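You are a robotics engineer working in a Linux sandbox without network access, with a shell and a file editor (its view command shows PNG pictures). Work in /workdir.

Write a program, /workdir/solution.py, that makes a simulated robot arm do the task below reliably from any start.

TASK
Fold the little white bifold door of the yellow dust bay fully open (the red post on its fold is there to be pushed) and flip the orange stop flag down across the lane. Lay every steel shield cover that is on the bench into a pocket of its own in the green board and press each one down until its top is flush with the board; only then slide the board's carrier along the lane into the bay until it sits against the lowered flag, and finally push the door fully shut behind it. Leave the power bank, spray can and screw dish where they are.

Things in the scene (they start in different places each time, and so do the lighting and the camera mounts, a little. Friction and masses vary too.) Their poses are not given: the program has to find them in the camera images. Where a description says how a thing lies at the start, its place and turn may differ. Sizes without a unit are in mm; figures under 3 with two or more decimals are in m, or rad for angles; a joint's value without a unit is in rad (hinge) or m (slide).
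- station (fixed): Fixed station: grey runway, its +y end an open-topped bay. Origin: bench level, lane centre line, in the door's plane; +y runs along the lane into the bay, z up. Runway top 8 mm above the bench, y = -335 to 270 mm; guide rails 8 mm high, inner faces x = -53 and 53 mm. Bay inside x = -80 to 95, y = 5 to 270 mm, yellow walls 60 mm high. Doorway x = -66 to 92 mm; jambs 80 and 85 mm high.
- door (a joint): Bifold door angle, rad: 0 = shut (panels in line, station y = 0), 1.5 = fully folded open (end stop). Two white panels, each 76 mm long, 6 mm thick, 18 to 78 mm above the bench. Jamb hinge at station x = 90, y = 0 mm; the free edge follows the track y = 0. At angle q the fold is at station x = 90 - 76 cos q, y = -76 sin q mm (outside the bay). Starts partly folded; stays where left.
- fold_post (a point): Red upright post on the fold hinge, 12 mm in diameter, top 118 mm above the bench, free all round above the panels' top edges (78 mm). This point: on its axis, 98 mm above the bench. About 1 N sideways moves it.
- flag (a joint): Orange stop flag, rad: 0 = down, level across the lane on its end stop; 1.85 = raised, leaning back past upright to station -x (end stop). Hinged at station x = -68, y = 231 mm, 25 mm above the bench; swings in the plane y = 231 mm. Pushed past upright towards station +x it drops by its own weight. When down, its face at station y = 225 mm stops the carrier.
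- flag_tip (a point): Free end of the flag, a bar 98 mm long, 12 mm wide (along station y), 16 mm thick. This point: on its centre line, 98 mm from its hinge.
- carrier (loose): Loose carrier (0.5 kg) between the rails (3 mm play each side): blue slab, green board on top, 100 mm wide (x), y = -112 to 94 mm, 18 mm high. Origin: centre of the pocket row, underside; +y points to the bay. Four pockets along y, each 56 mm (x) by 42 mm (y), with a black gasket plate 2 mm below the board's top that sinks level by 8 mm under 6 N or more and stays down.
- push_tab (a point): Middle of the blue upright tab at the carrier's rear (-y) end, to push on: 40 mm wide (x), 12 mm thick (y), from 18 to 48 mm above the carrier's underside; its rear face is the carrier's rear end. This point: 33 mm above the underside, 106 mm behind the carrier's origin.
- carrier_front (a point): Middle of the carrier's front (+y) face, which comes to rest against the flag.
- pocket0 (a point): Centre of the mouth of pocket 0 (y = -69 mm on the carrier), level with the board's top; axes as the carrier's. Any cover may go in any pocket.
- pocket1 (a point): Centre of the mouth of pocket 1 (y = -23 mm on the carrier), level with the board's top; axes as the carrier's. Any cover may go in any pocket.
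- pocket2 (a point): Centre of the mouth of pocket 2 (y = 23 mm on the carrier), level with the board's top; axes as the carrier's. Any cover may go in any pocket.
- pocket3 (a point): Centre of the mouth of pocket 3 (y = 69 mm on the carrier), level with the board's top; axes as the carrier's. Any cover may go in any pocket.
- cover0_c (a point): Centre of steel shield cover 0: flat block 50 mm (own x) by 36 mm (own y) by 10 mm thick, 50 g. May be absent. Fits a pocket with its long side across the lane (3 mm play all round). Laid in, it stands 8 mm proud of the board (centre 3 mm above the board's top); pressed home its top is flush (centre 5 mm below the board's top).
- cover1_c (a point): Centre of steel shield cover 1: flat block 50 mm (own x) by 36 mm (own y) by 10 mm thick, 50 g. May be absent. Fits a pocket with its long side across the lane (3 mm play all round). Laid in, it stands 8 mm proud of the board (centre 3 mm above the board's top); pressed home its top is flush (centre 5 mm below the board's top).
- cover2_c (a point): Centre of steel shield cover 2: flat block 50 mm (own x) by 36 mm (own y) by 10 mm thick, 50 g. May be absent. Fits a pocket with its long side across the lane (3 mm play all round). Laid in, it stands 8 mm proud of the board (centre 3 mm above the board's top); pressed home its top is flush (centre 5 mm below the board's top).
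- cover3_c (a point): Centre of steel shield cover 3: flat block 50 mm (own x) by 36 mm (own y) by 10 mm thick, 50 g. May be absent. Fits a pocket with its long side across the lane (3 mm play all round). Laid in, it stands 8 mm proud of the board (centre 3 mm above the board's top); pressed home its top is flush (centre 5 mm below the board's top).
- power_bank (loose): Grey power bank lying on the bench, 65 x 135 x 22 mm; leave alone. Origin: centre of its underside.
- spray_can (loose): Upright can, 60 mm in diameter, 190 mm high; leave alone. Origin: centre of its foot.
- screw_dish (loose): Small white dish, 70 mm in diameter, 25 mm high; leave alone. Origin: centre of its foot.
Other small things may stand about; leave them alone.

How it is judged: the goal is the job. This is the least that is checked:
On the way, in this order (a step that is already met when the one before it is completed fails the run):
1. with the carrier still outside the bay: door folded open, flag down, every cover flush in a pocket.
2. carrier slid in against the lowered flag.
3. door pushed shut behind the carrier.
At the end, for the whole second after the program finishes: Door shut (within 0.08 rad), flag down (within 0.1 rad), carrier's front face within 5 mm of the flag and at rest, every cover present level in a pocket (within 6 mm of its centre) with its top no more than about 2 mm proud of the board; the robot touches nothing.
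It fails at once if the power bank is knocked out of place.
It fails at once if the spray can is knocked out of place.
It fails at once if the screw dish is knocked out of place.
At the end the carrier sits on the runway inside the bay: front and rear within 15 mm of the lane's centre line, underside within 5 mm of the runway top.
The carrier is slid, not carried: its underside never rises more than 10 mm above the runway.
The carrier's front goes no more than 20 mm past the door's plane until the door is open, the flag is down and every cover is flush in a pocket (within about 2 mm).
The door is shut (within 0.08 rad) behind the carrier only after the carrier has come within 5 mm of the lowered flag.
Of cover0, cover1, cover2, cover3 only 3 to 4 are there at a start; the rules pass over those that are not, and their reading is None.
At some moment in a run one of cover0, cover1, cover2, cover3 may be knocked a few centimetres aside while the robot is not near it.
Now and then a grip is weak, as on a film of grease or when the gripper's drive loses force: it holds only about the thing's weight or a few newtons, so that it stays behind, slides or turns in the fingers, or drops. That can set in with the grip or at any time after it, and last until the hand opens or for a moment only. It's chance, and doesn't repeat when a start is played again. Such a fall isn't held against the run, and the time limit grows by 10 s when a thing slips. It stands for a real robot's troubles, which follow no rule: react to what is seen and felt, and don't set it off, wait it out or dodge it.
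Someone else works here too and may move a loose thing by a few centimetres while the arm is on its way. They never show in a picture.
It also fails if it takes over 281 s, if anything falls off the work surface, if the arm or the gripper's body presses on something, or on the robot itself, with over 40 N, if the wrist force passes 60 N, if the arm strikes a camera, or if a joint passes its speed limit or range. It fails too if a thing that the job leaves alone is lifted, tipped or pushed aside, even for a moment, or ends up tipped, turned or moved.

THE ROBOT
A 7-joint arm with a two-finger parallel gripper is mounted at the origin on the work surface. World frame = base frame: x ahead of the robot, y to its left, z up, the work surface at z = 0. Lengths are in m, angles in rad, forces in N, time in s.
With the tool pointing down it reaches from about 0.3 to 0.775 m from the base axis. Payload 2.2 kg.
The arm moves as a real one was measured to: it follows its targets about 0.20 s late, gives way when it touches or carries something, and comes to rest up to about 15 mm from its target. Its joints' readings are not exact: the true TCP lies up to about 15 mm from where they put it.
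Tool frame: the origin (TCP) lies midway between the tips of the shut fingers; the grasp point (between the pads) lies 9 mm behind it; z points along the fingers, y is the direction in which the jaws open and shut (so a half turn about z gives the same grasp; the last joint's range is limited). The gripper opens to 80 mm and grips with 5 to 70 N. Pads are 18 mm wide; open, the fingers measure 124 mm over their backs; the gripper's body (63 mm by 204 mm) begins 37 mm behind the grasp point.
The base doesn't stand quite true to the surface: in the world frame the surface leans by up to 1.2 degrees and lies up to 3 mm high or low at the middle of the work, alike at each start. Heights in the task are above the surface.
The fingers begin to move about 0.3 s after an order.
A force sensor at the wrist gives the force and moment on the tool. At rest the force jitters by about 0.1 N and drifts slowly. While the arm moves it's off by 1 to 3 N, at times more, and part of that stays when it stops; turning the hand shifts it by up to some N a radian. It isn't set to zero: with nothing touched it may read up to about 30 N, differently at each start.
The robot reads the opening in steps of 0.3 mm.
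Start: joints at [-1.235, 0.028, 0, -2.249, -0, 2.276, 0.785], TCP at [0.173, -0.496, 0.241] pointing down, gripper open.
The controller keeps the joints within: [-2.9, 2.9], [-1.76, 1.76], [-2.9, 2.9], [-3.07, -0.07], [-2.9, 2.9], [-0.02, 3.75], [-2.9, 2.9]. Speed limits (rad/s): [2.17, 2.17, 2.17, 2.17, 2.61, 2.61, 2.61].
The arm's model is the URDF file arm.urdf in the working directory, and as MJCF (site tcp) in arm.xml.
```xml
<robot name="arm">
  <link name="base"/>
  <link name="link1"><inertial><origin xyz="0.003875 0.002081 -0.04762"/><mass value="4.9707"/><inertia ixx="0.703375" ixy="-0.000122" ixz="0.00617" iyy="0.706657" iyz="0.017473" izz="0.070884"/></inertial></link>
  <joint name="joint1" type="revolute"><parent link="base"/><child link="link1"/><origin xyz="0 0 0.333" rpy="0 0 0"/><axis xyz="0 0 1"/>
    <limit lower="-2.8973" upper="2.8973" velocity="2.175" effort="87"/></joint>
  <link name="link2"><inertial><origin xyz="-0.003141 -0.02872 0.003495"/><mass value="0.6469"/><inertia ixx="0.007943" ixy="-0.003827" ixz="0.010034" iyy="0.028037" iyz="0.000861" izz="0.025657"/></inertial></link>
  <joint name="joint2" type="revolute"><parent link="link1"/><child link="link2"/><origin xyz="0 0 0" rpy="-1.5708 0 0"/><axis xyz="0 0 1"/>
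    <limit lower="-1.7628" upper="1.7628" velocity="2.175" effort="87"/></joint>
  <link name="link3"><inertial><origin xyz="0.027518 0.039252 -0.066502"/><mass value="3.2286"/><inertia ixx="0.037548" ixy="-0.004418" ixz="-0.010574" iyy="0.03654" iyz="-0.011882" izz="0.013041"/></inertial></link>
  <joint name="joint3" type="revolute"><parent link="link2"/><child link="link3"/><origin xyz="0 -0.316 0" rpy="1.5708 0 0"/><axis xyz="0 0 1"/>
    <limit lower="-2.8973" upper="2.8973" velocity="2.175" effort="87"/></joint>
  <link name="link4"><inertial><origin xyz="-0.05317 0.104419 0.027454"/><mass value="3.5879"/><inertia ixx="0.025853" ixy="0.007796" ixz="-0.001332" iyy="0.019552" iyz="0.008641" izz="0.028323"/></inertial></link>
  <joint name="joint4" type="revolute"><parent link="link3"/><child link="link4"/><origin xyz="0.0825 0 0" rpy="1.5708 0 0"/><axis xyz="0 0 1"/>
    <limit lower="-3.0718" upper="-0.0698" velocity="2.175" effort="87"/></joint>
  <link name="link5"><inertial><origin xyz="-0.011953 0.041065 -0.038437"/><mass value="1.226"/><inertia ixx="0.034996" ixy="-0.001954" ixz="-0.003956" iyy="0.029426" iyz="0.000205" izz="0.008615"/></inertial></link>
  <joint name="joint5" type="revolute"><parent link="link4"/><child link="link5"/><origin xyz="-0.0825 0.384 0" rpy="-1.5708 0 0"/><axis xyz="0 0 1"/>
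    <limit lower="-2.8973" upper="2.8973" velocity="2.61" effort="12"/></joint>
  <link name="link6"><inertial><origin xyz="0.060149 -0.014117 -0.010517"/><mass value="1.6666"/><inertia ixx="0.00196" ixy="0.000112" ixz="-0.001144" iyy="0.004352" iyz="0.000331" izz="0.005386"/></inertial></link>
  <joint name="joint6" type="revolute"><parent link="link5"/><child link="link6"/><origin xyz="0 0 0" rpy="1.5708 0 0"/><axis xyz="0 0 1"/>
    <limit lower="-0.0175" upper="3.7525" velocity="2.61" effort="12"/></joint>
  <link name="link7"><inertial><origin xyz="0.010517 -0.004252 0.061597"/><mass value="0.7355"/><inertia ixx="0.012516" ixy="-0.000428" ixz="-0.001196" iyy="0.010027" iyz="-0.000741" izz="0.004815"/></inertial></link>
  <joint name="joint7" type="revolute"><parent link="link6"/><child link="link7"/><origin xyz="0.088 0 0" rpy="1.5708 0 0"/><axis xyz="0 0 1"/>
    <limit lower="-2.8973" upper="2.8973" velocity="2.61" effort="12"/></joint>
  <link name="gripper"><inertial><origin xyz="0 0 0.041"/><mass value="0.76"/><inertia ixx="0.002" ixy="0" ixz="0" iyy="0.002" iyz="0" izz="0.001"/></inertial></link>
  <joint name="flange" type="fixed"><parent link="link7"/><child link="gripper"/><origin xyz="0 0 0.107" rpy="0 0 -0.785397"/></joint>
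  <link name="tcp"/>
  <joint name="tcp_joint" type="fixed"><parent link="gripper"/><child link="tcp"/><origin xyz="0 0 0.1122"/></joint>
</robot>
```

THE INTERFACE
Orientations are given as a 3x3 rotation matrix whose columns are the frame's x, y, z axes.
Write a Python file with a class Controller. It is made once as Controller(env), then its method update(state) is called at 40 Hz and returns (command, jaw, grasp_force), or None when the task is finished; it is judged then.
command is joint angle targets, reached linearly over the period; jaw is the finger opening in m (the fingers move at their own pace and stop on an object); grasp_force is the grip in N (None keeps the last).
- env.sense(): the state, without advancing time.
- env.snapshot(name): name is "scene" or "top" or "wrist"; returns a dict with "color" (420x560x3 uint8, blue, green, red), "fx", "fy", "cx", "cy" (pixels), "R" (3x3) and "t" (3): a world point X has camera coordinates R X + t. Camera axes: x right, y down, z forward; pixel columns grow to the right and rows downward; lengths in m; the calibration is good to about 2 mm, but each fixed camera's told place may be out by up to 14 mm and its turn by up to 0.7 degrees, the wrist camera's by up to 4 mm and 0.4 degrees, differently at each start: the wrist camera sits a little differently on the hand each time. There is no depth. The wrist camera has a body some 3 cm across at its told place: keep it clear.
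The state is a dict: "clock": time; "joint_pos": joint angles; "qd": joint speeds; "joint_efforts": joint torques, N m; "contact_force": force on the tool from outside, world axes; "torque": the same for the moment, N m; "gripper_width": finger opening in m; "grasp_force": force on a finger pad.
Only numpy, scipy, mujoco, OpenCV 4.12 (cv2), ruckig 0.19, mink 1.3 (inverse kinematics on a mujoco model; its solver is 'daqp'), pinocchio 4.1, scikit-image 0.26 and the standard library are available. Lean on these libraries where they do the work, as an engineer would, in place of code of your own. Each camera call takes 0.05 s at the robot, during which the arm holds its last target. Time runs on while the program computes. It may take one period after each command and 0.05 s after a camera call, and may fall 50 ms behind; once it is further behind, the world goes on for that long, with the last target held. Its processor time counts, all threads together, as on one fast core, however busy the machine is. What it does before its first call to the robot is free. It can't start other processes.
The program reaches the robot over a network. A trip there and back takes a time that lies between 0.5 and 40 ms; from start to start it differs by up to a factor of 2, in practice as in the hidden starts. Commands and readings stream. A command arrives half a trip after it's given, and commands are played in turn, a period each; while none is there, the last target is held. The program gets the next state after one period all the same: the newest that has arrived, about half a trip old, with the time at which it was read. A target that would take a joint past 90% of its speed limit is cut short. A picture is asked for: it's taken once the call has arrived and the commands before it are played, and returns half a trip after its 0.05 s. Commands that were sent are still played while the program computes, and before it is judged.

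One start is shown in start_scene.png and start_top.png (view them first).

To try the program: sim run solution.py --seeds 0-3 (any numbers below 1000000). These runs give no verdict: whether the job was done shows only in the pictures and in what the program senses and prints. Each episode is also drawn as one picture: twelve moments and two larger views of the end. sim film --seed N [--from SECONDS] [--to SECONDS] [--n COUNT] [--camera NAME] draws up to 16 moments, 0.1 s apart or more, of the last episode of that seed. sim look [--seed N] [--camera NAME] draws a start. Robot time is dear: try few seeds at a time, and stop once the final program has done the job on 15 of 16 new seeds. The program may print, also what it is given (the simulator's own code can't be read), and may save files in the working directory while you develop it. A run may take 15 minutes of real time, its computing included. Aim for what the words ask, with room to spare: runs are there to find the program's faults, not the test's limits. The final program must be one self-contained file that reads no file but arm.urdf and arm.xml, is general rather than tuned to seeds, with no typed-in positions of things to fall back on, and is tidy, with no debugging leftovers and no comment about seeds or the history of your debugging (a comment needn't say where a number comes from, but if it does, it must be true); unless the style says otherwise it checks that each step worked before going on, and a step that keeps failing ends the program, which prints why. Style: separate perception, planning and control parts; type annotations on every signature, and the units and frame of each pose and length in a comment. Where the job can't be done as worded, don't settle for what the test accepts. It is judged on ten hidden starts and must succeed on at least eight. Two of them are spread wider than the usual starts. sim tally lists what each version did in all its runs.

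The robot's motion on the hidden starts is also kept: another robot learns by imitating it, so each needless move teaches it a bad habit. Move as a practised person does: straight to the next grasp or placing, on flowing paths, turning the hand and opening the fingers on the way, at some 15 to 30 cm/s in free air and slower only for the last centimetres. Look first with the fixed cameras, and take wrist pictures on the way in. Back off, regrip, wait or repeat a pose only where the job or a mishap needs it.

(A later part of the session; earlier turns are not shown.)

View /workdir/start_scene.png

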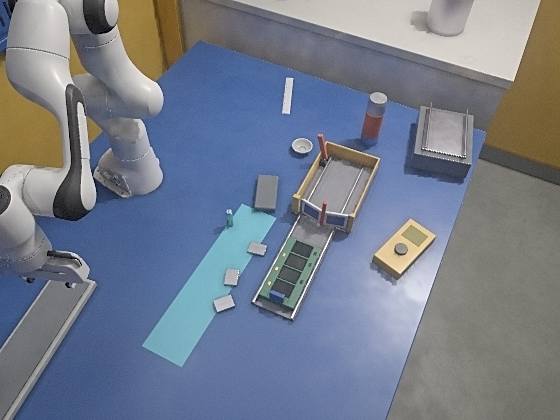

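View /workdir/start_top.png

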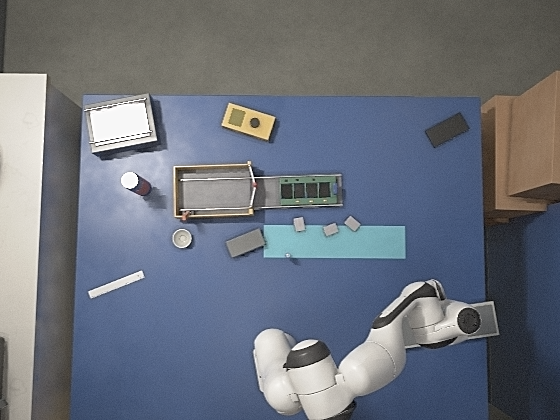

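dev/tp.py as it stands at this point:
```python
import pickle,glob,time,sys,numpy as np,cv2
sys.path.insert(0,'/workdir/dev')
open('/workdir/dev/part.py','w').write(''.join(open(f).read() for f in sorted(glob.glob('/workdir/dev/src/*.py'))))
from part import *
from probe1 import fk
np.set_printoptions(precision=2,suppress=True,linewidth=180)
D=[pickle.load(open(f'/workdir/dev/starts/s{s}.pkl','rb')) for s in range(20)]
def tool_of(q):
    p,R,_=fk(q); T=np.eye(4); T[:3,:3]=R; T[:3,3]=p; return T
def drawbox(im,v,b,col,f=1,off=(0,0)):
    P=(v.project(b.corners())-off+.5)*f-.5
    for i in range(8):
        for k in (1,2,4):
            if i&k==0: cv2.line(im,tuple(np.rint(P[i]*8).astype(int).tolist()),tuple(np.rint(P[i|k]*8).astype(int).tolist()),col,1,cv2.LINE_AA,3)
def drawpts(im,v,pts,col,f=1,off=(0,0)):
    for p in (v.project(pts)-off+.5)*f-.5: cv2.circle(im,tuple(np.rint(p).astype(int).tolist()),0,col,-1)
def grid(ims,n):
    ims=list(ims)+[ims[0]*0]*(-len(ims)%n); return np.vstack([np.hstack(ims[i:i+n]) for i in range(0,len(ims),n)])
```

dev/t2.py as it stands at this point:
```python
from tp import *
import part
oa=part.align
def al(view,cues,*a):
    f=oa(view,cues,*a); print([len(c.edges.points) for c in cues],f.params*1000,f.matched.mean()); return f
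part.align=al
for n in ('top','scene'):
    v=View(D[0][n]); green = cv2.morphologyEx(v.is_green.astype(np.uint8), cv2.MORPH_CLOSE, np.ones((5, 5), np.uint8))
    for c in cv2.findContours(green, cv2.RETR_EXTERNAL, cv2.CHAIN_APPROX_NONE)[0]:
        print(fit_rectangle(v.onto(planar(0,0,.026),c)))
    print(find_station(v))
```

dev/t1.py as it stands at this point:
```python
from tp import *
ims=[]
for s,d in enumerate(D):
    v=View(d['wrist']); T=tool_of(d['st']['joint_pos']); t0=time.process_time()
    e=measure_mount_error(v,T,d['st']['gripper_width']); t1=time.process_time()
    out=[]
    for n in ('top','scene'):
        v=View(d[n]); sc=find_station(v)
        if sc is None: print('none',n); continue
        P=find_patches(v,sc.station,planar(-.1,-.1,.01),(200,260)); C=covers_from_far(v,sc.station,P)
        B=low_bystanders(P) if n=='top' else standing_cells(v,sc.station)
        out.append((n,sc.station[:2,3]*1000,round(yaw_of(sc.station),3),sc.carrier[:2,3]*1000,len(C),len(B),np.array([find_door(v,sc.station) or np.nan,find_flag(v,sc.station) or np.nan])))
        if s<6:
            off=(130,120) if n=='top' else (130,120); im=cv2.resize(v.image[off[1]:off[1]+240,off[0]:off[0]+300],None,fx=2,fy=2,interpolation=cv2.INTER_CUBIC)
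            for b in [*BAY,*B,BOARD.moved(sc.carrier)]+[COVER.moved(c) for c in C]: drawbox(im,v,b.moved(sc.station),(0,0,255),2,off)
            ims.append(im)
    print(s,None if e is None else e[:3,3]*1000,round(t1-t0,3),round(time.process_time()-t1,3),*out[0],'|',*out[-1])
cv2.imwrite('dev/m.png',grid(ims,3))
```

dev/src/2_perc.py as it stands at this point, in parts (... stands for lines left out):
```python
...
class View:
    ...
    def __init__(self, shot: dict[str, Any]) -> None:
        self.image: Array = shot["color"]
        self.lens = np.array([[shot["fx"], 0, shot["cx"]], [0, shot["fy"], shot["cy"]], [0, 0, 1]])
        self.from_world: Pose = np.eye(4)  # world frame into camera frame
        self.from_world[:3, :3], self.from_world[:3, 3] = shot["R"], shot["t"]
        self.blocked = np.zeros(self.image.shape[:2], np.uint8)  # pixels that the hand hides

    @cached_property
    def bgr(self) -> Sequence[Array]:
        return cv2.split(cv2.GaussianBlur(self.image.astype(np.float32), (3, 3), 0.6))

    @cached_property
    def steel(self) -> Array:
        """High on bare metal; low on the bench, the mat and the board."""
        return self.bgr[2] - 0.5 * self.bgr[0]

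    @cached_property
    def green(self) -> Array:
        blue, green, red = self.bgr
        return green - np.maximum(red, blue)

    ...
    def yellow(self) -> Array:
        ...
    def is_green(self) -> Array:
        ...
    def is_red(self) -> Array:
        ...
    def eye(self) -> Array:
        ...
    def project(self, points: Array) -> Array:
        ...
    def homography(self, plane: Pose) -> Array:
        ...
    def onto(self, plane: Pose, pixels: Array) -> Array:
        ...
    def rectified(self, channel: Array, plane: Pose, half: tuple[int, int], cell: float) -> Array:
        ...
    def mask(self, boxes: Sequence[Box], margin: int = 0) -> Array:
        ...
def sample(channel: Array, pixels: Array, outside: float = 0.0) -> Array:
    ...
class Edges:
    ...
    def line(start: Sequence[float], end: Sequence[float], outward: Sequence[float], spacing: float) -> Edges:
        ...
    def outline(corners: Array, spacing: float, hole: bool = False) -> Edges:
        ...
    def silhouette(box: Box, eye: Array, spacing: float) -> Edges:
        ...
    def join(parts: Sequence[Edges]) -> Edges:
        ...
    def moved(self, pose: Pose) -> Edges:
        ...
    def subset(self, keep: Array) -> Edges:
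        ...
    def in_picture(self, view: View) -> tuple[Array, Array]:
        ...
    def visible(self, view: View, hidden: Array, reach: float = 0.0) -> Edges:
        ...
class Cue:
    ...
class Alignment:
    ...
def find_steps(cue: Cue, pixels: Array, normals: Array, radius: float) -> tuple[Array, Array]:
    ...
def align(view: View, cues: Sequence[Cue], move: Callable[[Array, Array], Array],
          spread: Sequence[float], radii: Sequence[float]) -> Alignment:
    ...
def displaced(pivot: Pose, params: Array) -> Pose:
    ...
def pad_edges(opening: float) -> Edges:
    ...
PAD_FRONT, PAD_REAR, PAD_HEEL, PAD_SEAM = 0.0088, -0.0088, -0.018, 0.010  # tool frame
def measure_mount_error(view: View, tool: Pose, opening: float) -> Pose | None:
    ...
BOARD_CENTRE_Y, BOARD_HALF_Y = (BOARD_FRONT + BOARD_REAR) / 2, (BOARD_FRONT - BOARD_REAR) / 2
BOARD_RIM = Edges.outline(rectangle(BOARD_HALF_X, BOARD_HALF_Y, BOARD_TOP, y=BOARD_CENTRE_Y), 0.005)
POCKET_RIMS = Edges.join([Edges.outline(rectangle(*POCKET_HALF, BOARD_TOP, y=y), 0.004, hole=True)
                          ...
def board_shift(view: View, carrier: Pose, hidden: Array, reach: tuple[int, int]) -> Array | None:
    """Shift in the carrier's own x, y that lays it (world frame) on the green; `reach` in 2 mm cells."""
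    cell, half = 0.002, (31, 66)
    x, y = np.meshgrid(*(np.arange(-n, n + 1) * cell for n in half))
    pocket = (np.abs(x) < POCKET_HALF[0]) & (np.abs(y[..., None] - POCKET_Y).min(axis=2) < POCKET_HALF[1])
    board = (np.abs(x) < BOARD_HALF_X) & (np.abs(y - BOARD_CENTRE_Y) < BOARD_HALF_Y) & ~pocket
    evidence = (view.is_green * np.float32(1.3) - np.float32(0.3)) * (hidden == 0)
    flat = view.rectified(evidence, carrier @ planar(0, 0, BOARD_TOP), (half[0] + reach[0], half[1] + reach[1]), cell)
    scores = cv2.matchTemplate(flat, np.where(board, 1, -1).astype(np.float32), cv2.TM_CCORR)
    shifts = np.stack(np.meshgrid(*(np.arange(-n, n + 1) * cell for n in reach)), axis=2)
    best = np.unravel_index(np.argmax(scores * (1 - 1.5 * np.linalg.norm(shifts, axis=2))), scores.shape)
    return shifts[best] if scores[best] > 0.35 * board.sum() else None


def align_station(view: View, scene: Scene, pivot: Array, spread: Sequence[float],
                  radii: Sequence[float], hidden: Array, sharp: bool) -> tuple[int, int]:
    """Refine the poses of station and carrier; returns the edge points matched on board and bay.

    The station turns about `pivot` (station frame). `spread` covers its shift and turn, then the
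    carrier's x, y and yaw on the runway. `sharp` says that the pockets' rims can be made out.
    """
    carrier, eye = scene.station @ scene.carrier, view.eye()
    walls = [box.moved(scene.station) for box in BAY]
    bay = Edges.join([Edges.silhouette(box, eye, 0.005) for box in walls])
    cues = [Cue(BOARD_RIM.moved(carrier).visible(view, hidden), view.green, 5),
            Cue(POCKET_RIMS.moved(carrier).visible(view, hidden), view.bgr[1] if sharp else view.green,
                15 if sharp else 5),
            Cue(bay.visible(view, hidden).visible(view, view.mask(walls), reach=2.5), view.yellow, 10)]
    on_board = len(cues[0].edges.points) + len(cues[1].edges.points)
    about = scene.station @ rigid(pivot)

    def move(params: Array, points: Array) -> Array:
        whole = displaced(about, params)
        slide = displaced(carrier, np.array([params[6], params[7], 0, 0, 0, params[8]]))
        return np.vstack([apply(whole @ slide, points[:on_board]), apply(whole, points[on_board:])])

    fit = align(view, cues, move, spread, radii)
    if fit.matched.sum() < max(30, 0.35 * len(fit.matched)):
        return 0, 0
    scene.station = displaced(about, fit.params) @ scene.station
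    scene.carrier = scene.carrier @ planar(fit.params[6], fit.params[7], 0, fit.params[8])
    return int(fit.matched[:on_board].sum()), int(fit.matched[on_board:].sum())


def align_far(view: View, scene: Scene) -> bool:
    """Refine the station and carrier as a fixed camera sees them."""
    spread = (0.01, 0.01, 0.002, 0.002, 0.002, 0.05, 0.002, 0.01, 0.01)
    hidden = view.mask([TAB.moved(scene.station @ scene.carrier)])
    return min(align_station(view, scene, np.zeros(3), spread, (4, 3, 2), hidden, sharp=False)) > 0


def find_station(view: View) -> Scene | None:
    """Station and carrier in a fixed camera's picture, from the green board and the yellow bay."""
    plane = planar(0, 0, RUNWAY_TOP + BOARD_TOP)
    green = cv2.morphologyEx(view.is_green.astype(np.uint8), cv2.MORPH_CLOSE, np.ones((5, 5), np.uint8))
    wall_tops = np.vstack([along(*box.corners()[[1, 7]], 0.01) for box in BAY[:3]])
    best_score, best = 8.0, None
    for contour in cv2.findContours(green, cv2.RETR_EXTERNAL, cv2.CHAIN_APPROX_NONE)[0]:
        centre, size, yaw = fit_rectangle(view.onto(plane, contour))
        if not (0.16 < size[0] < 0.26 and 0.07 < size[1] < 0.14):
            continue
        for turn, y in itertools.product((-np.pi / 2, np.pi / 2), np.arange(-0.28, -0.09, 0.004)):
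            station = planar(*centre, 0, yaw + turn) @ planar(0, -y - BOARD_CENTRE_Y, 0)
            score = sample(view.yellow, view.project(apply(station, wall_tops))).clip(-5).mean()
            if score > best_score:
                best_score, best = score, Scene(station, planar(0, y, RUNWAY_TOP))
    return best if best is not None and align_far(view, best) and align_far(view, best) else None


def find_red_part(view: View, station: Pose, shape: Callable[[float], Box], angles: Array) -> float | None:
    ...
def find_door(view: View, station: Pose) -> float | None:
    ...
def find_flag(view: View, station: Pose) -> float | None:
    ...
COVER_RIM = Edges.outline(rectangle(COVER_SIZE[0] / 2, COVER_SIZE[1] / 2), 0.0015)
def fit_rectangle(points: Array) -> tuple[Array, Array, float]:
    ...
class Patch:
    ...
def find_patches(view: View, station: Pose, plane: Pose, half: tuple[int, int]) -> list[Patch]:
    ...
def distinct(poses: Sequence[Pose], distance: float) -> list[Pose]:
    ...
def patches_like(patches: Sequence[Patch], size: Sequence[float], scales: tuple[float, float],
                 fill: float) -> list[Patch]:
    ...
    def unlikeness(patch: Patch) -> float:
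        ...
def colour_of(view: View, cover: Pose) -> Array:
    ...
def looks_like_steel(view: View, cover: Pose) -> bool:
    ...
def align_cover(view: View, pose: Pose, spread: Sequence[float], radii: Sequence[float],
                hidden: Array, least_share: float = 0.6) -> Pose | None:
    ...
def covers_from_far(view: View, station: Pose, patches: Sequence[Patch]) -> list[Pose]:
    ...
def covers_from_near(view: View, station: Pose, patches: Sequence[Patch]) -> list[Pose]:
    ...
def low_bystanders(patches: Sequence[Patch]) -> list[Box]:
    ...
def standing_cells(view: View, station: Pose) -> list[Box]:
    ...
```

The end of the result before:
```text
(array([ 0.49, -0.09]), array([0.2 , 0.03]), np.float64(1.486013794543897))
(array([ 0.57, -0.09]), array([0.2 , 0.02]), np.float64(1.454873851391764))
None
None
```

```bash
cd /workdir; cat > dev/t2.py <<'E'
from tp import *
ims=[]
for d in D:
  for n in ('top','scene'):
    v=View(d[n]); b,g,r=v.bgr; x=np.minimum(g-r,g-b+.25*(g-r))
    ims.append(np.clip(np.hstack([v.green[130:350,180:400],x[130:350,180:400]])*10+50,0,255).astype(np.uint8))
cv2.imwrite('dev/m.png',grid(ims[:24],4))
E
python dev/t2.py
```

View /workdir/dev/m.png

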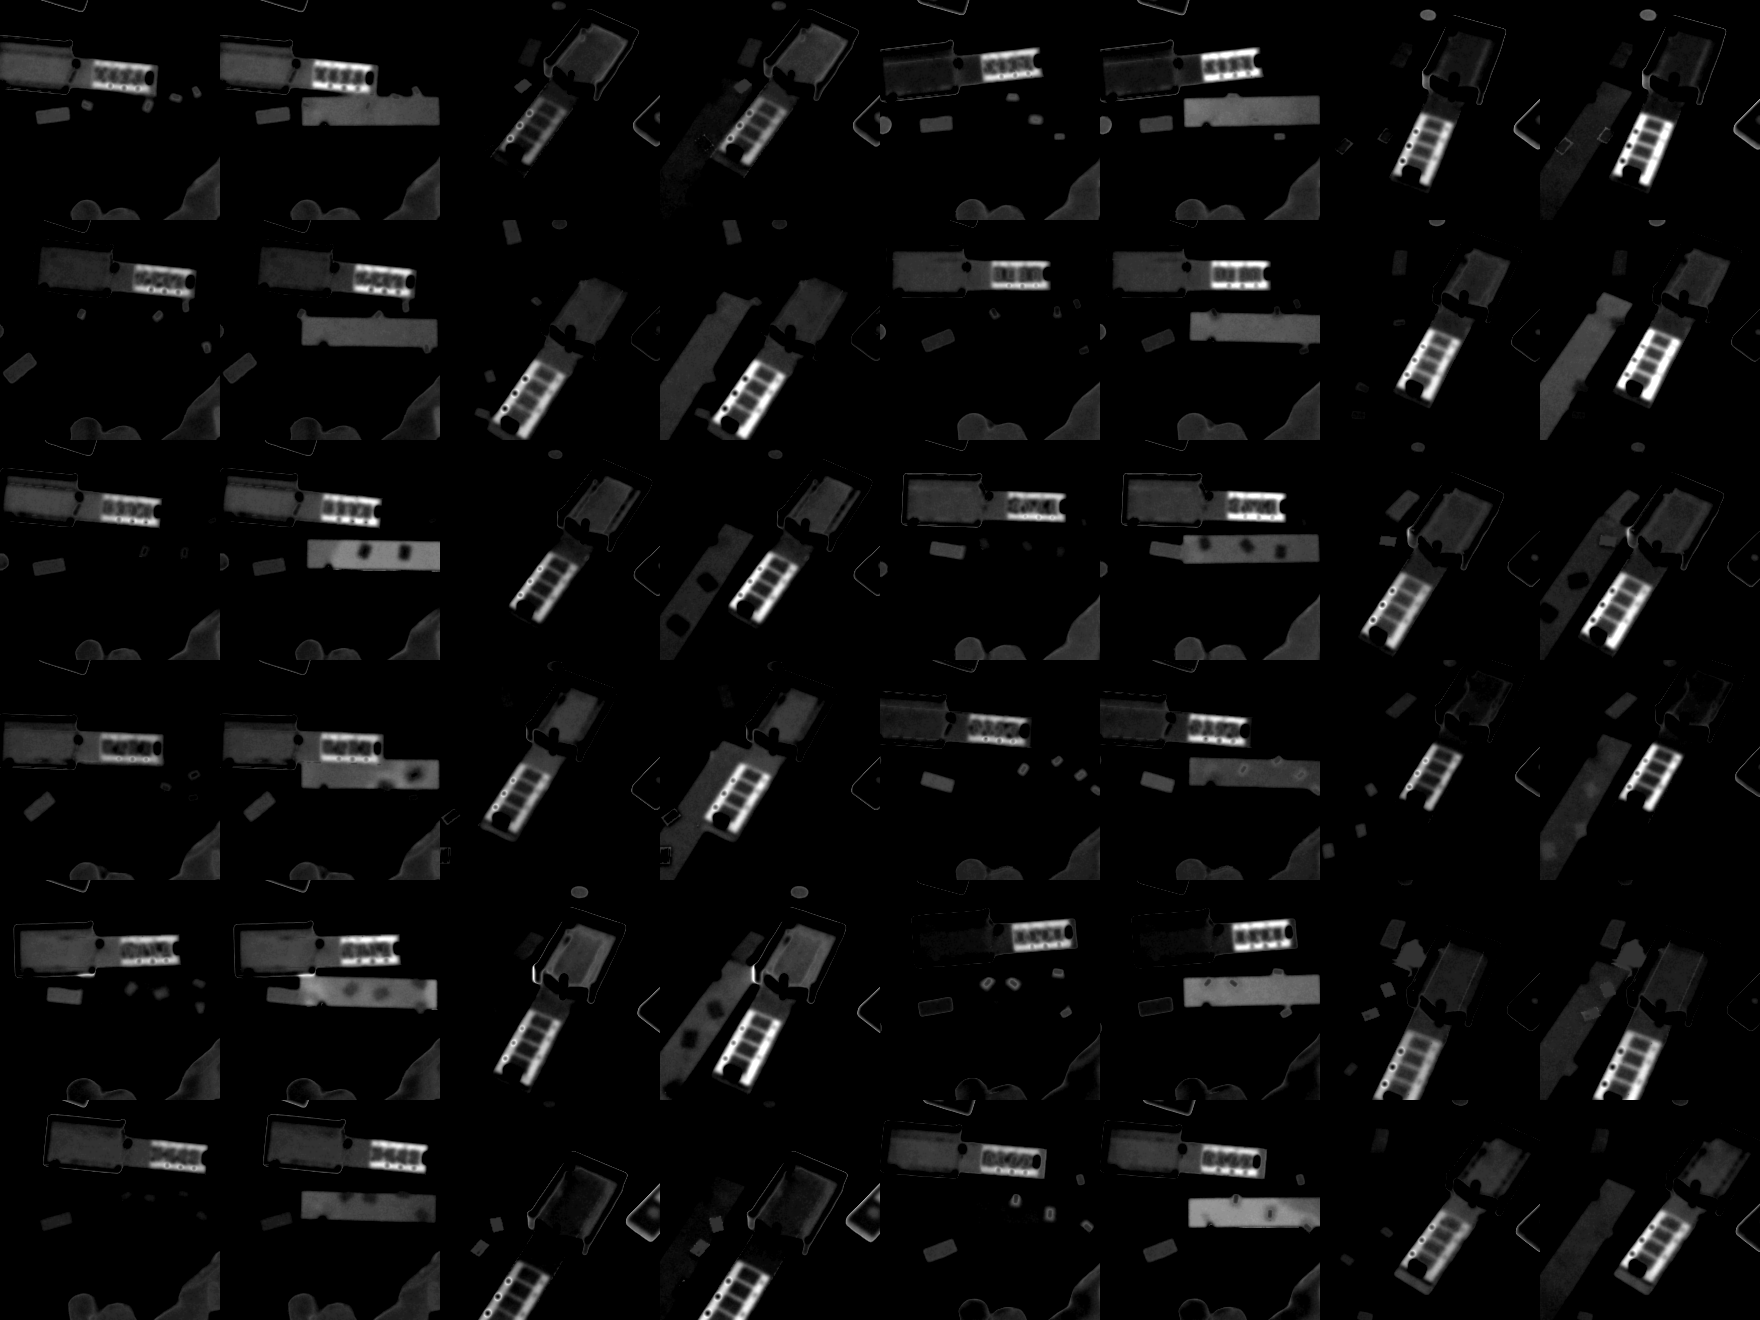

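```bash
cd /workdir; python - <<'E'
p='dev/src/2_perc.py'; s=open(p).read()
s=s.replace('''    @cached_property
    def is_green(self) -> Array:
        return self.green > 0.07 * self.bgr[1] + 3

''','')
s=s.replace("(view.is_green * np.float32(1.3) - np.float32(0.3)) * (hidden == 0)","np.clip((view.green - 4) / 8, -0.3, 1) * (hidden == 0)")
s=s.replace('''    green = cv2.morphologyEx(view.is_green.astype(np.uint8), cv2.MORPH_CLOSE, np.ones((5, 5), np.uint8))
''','''    green = cv2.morphologyEx(view.green, cv2.MORPH_CLOSE, cv2.getStructuringElement(cv2.MORPH_ELLIPSE, (19, 19)))
    contours = [contour for level in (3, 6, 9, 12) for contour in
                cv2.findContours((green > level).astype(np.uint8), cv2.RETR_EXTERNAL, cv2.CHAIN_APPROX_NONE)[0]]
''')
s=s.replace("for contour in cv2.findContours(green, cv2.RETR_EXTERNAL, cv2.CHAIN_APPROX_NONE)[0]:","for contour in contours:")
s=s.replace('''view.bgr[1] if sharp else view.green,
                15 if sharp else 5),''','view.bgr[1], 15),').replace(", sharp: bool","").replace(", sharp=False","").replace(" `sharp` says that the pockets' rims can be made out.","")
open(p,'w').write(s)
E
python dev/t1.py
```

View /workdir/dev/m.png

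```text
none scene
0 [-3.29  2.88 -3.35] 0.04 0.152 top [553.22 107.01] -0.107 [  -0.88 -190.89] 4 2 [nan nan] | top [553.22 107.01] -0.107 [  -0.88 -190.89] 4 2 [nan nan]
1 [ 0.7   1.95 -7.02] 0.042 0.266 top [541.31 114.45] 0.088 [  -1.31 -201.01] 4 3 [nan nan] | scene [557.41  92.15] 0.098 [   0.86 -209.97] 4 9 [0.46 1.8 ]
2 [-0.68  0.18 -6.08] 0.038 0.218 top [626.35 -34.93] -0.09 [  -0.43 -196.97] 4 3 [nan nan] | scene [601.63 -21.7 ] -0.064 [   1.84 -202.46] 4 7 [0.51 1.73]
3 [-0.65  1.55 -0.25] 0.034 0.24 top [592.17  73.63] 0.015 [  -1.43 -205.82] 4 2 [nan nan] | scene [589.67  77.8 ] 0.024 [   2.35 -203.48] 4 9 [0.39 1.76]
4 [-0.72  1.44  1.14] 0.035 0.22 top [569.74 109.41] -0.098 [  -0.28 -203.3 ] 3 2 [nan nan] | scene [565.54 119.02] -0.073 [   1.9  -213.14] 3 7 [ nan 1.78]
5 [ 4.75  0.73 -4.49] 0.045 0.237 top [562.31  -8.21] -0.054 [  -1.25 -200.42] 3 3 [nan nan] | scene [558.05 -12.27] -0.031 [   2.02 -206.92] 4 5 [ nan 1.78]
6 [-1.03  2.64 -4.96] 0.041 0.194 top [494.37  75.72] -0.019 [   0.23 -197.88] 4 2 [nan nan] | scene [496.3   94.88] -0.006 [   1.86 -206.27] 3 1 [ nan 1.78]
7 [-1.47  0.32 -2.49] 0.038 0.216 top [571.34 151.77] -0.051 [  -0.51 -192.35] 4 4 [nan nan] | scene [557.77 166.09] -0.064 [   4.36 -199.26] 4 8 [0.58 1.75]
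8 [-1.9  -0.16 -3.13] 0.039 0.221 top [544.53   6.9 ] 0.054 [  -1.37 -204.11] 4 2 [nan nan] | scene [561.56  -1.24] 0.06 [   1.69 -203.02] 4 5 [0.53 1.75]
9 [-1.25  2.91 -3.18] 0.037 0.231 top [608.71 -36.4 ] 0.045 [  -0.41 -189.81] 4 1 [nan nan] | scene [585.6  -25.38] 0.06 [   2.16 -198.07] 4 5 [ nan 1.85]
none scene
10 [-0.33 -2.52 -4.6 ] 0.038 0.143 top [601.52 -77.56] -0.083 [  -0.33 -208.59] 4 2 [nan nan] | top [601.52 -77.56] -0.083 [  -0.33 -208.59] 4 2 [nan nan]
11 [-1.01  0.65 -5.25] 0.04 0.235 top [590.84  92.6 ] -0.094 [  -1.29 -187.46] 5 2 [nan nan] | scene [595.56  80.49] -0.088 [   2.25 -189.43] 4 6 [0.44 1.8 ]
12 [ 0.46  1.13 -1.02] 0.041 0.259 top [608.98  88.47] -0.074 [  -1.49 -209.53] 3 2 [nan nan] | scene [611.94  63.65] -0.058 [   1.47 -209.01] 3 5 [0.49 1.75]
13 [-1.19  3.25 -3.83] 0.037 0.235 top [613.14 187.92] -0.051 [  -1.64 -193.17] 4 2 [nan nan] | scene [590.5  177.49] -0.037 [   0.97 -196.13] 4 11 [ nan 1.74]
none scene
14 [-3.62  2.61  1.07] 0.038 0.123 top [586.65 152.32] 0.08 [  -1.39 -200.83] 4 2 [nan nan] | top [586.65 152.32] 0.08 [  -1.39 -200.83] 4 2 [nan nan]
15 [ 0.11 -2.43 -1.4 ] 0.037 0.251 top [579.32  39.46] -0.09 [  -1.55 -211.48] 4 3 [nan nan] | scene [584.16  33.98] -0.093 [   2.57 -216.82] 4 13 [0.48 1.82]
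16 [-3.02  0.65 -4.28] 0.043 0.26 top [509.94  82.82] -0.037 [  -0.38 -215.6 ] 4 4 [nan nan] | scene [524.99 109.19] -0.025 [   1.71 -219.9 ] 4 13 [0.58 1.79]
17 [ 1.49  0.52 -4.56] 0.044 0.208 top [579.06  31.41] -0.033 [  -0.04 -203.4 ] 3 2 [nan nan] | scene [601.63  21.54] -0.014 [   1.22 -209.72] 4 6 [ nan 1.82]
18 [-3.15  1.94 -4.94] 0.04 0.205 top [619.97  19.46] -0.09 [  -0.71 -195.79] 4 2 [nan nan] | scene [630.65  16.51] -0.082 [   1.28 -204.59] 4 4 [0.57 1.76]
19 [-2.23 -0.76 -1.94] 0.043 0.235 top [473.4  -22.45] -0.078 [  -1.3  -195.25] 3 2 [nan nan] | scene [442.49 -32.26] -0.079 [   4.05 -200.17] 3 10 [0.47 1.83]
```

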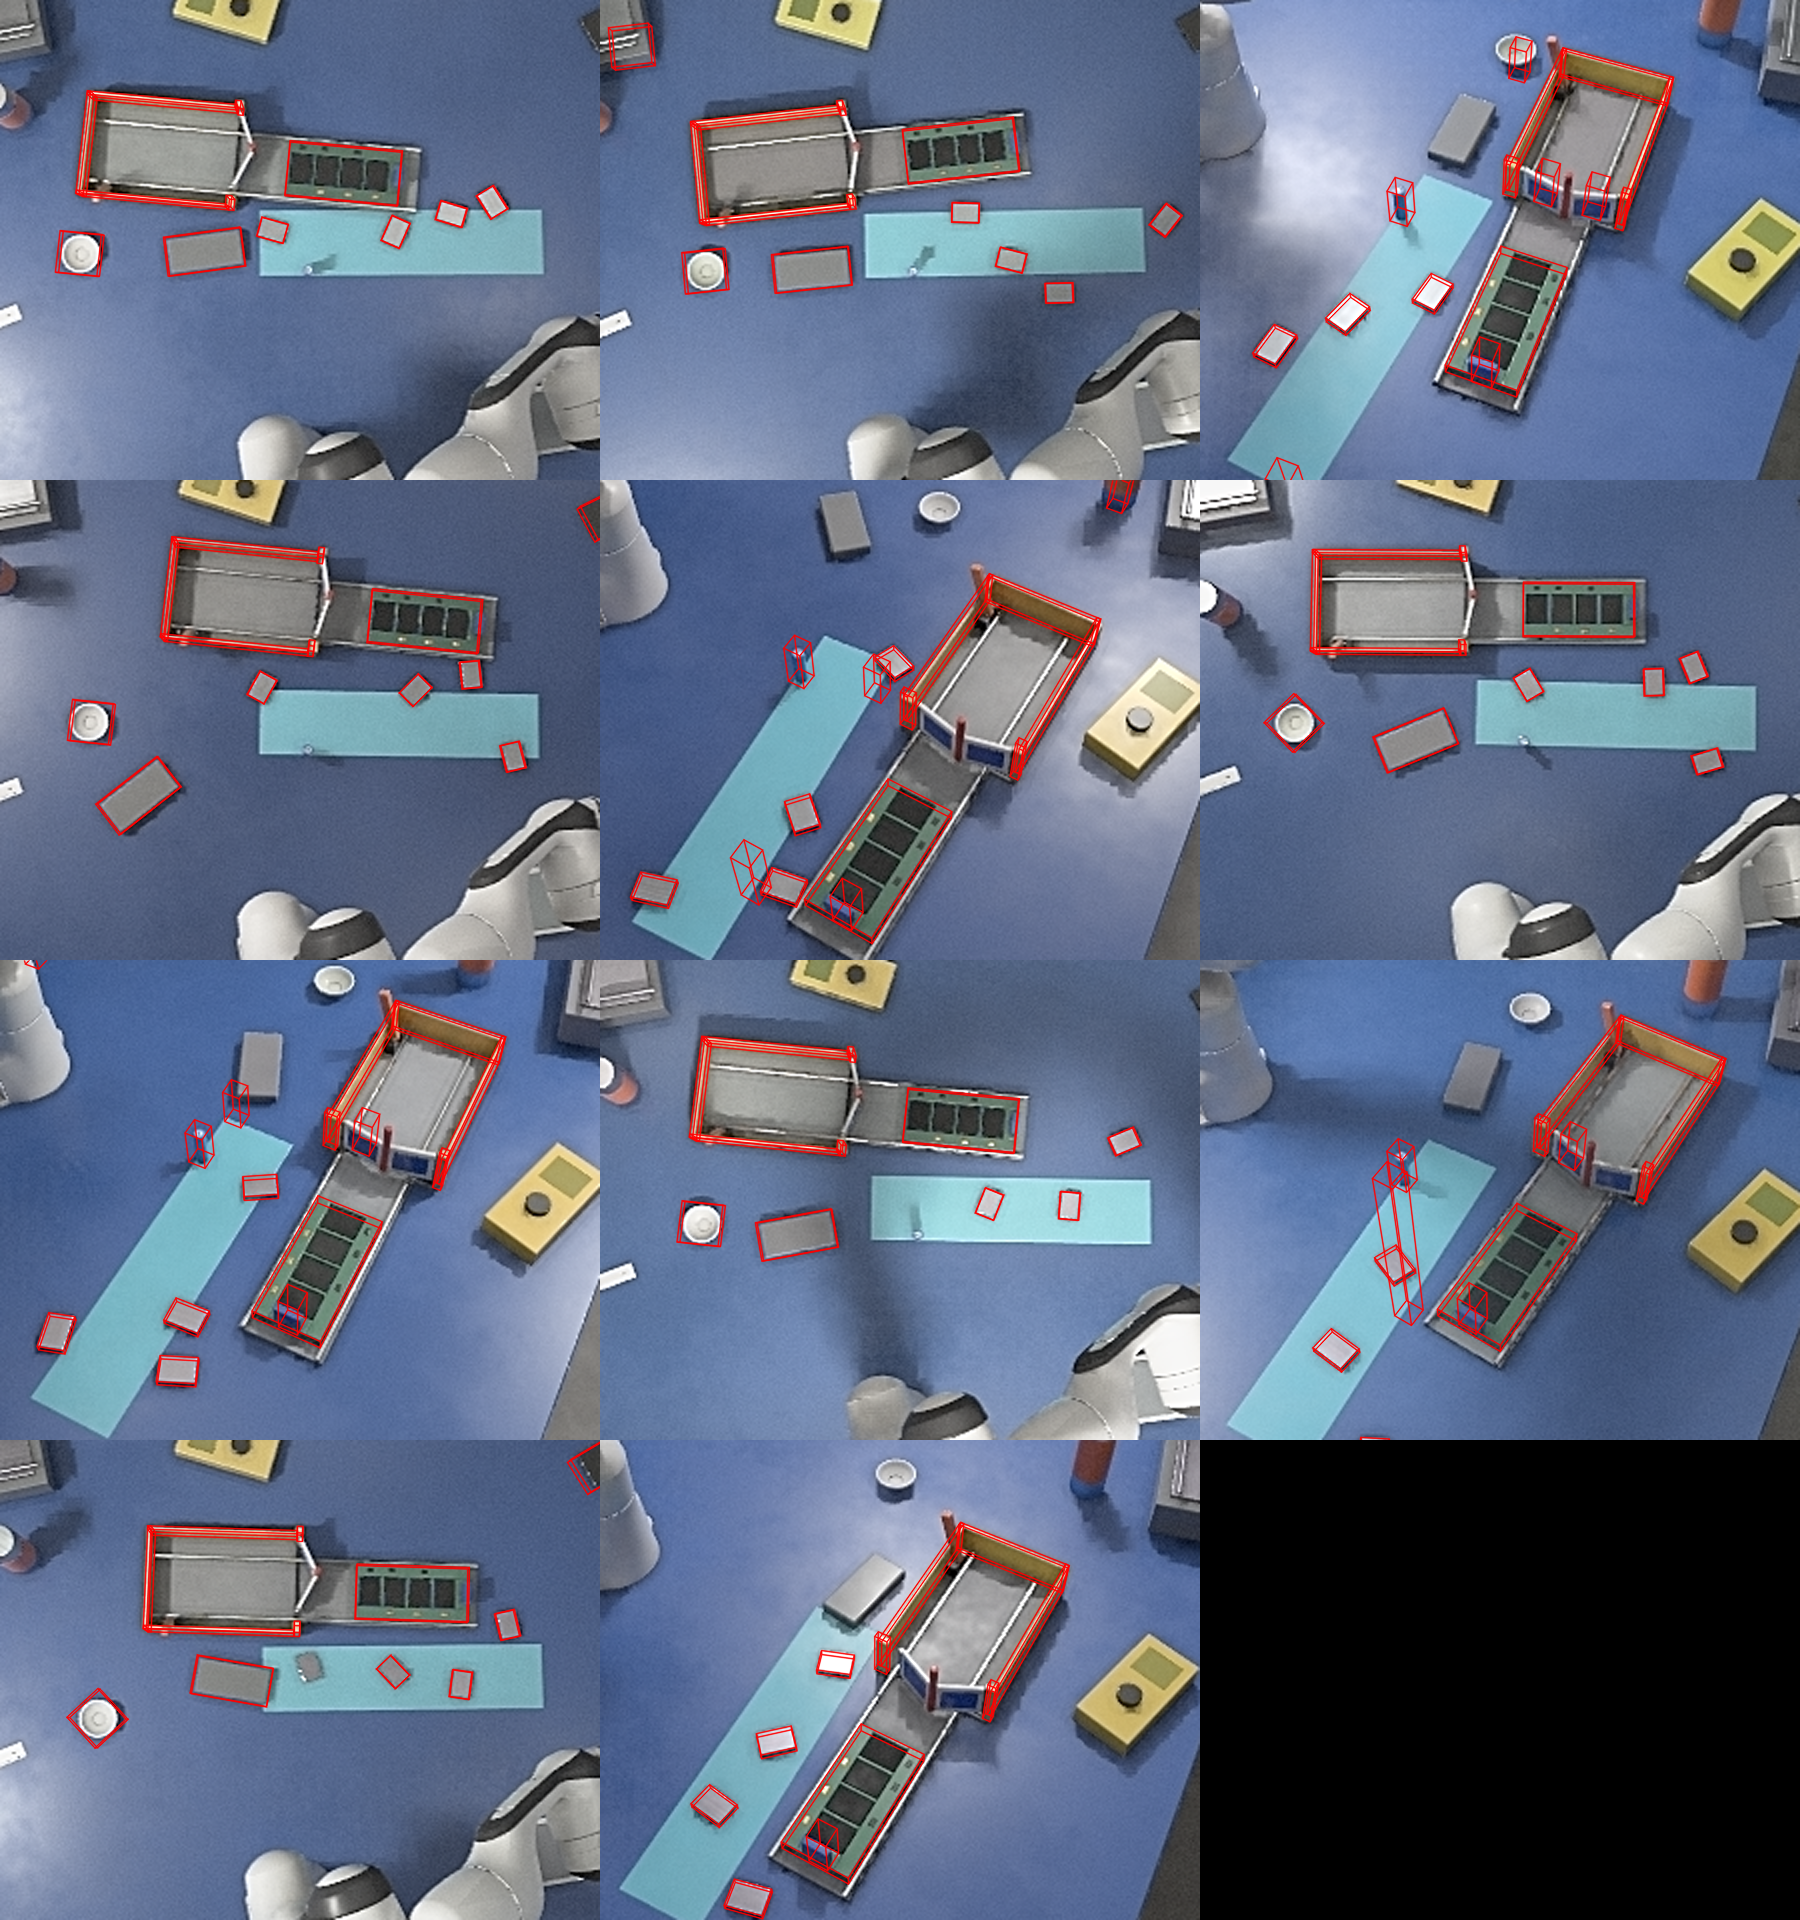

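```bash
cd /workdir; cat > dev/t3.py <<'E'
from tp import *
import part
from scipy.optimize import least_squares
log,pics=pickle.load(open(sorted(glob.glob('dev/p1_*'))[-1],'rb'))
W=[(View(c),tool_of(st['joint_pos']),st['gripper_width']) for _,n,c,st,_ in pics if n=='wrist']
def obs(v,T,w):
    e=measure_mount_error(v,T,w); 
    if e is None: return None
    E=pad_edges(w).moved(T@e); px,n=E.in_picture(v); off,ok=find_steps(Cue(E,v.bgr[0],10),px,n,3)
    return v,T,w,px+off[:,None]*n,n,ok
O=[obs(*x) for x in W]; O=[o for o in O if o is not None]; print(len(O),[o[2] for o in O])
def res(x,O):
    part.PAD_SEAM,part.PAD_REAR=x[6]/1000,x[7]/1000
    return np.concatenate([(((v.project(pad_edges(w).moved(T@rigid(x[:3]/1000,x[3:6]/1000)).points)-p)*n).sum(1))*ok for v,T,w,p,n,ok in O]+[x[3:6]/4])
O2=[obs(View(d['wrist']),tool_of(d['st']['joint_pos']),d['st']['gripper_width']) for d in D]
r=least_squares(res,[0,0,0,0,0,0,10,-8.8],args=(O,),loss='cauchy',f_scale=.4,diff_step=None); print(r.x,np.median(abs(r.fun)))
X=np.array([least_squares(lambda y:res(np.r_[y,r.x[6:]],[o]),np.zeros(6),loss='cauchy',f_scale=.4).x for o in O2]); print(X,X.mean(0),X.std(0))
ims=[]
res(r.x,O)
for v,T,w,*_ in O[:1]+O[3:9]:
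    im=cv2.resize(v.image[300:400,40:420],None,fx=4,fy=4,interpolation=cv2.INTER_CUBIC); drawpts(im,v,pad_edges(w).moved(T@rigid(r.x[:3]/1000,r.x[3:6]/1000)).points,(0,0,255),4,(40,300)); ims.append(im)
cv2.imwrite('dev/m.png',grid(ims[::2],1))
E
python dev/t3.py
```

View /workdir/dev/m.png

```text
13 [0.08043399999999999, 0.08012699999999999, 0.08012699999999999, 0.065084, 0.050040999999999995, 0.035919, 0.019955, 0.000307, 0.000307, 0.000307, 0.000307, 0.063549, 0.08012699999999999]
[-2.21  3.03 -4.68 -1.71 -0.88 -4.33  9.26 -4.3 ] 0.11853155602605045
[[-2.14  3.09 -4.79  0.43 -0.15 -2.71]
 [ 1.89  2.08 -8.44  0.22 -0.22 -6.46]
 [ 0.29  0.55 -7.1  -0.41 -0.11  6.7 ]
 [ 0.37  1.79 -4.85  5.2  -0.03 -0.55]
 [ 0.34  1.69 -0.26  0.37 -0.18 -0.44]
 [ 5.65  1.09 -5.62 -0.36 -0.17  7.06]
 [ 0.05  2.84 -6.28  0.72 -0.02 -2.56]
 [-0.39  0.58 -3.84  0.05 -0.23 -0.18]
 [-0.91  0.2  -4.28 -0.22 -0.12  6.2 ]
 [-0.2   3.15 -4.48 -0.77 -0.07  1.06]
 [ 0.77 -2.27 -5.95  0.56 -0.11 -3.32]
 [ 0.08  0.94 -6.38 -7.55 -0.1   0.33]
 [ 1.56  1.36 -5.7   0.46 -0.07 -0.5 ]
 [-0.15  3.48 -5.12 -0.72  0.06  1.2 ]
 [-2.54  2.84 -3.51 -0.25  0.01  0.34]
 [ 1.15 -2.13 -5.98  0.75 -0.2  -0.58]
 [-1.94  0.94 -5.62 -0.59 -0.12  2.9 ]
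 [ 2.47  0.86 -5.83 -0.41 -0.02  5.9 ]
 [-2.12  2.22 -6.12 -0.51  0.    3.48]
 [-1.28 -0.34 -3.19 -0.28 -0.1   9.65]] [ 0.15  1.25 -5.17 -0.17 -0.1   1.38] [1.84 1.55 1.65 2.09 0.08 3.97]
```

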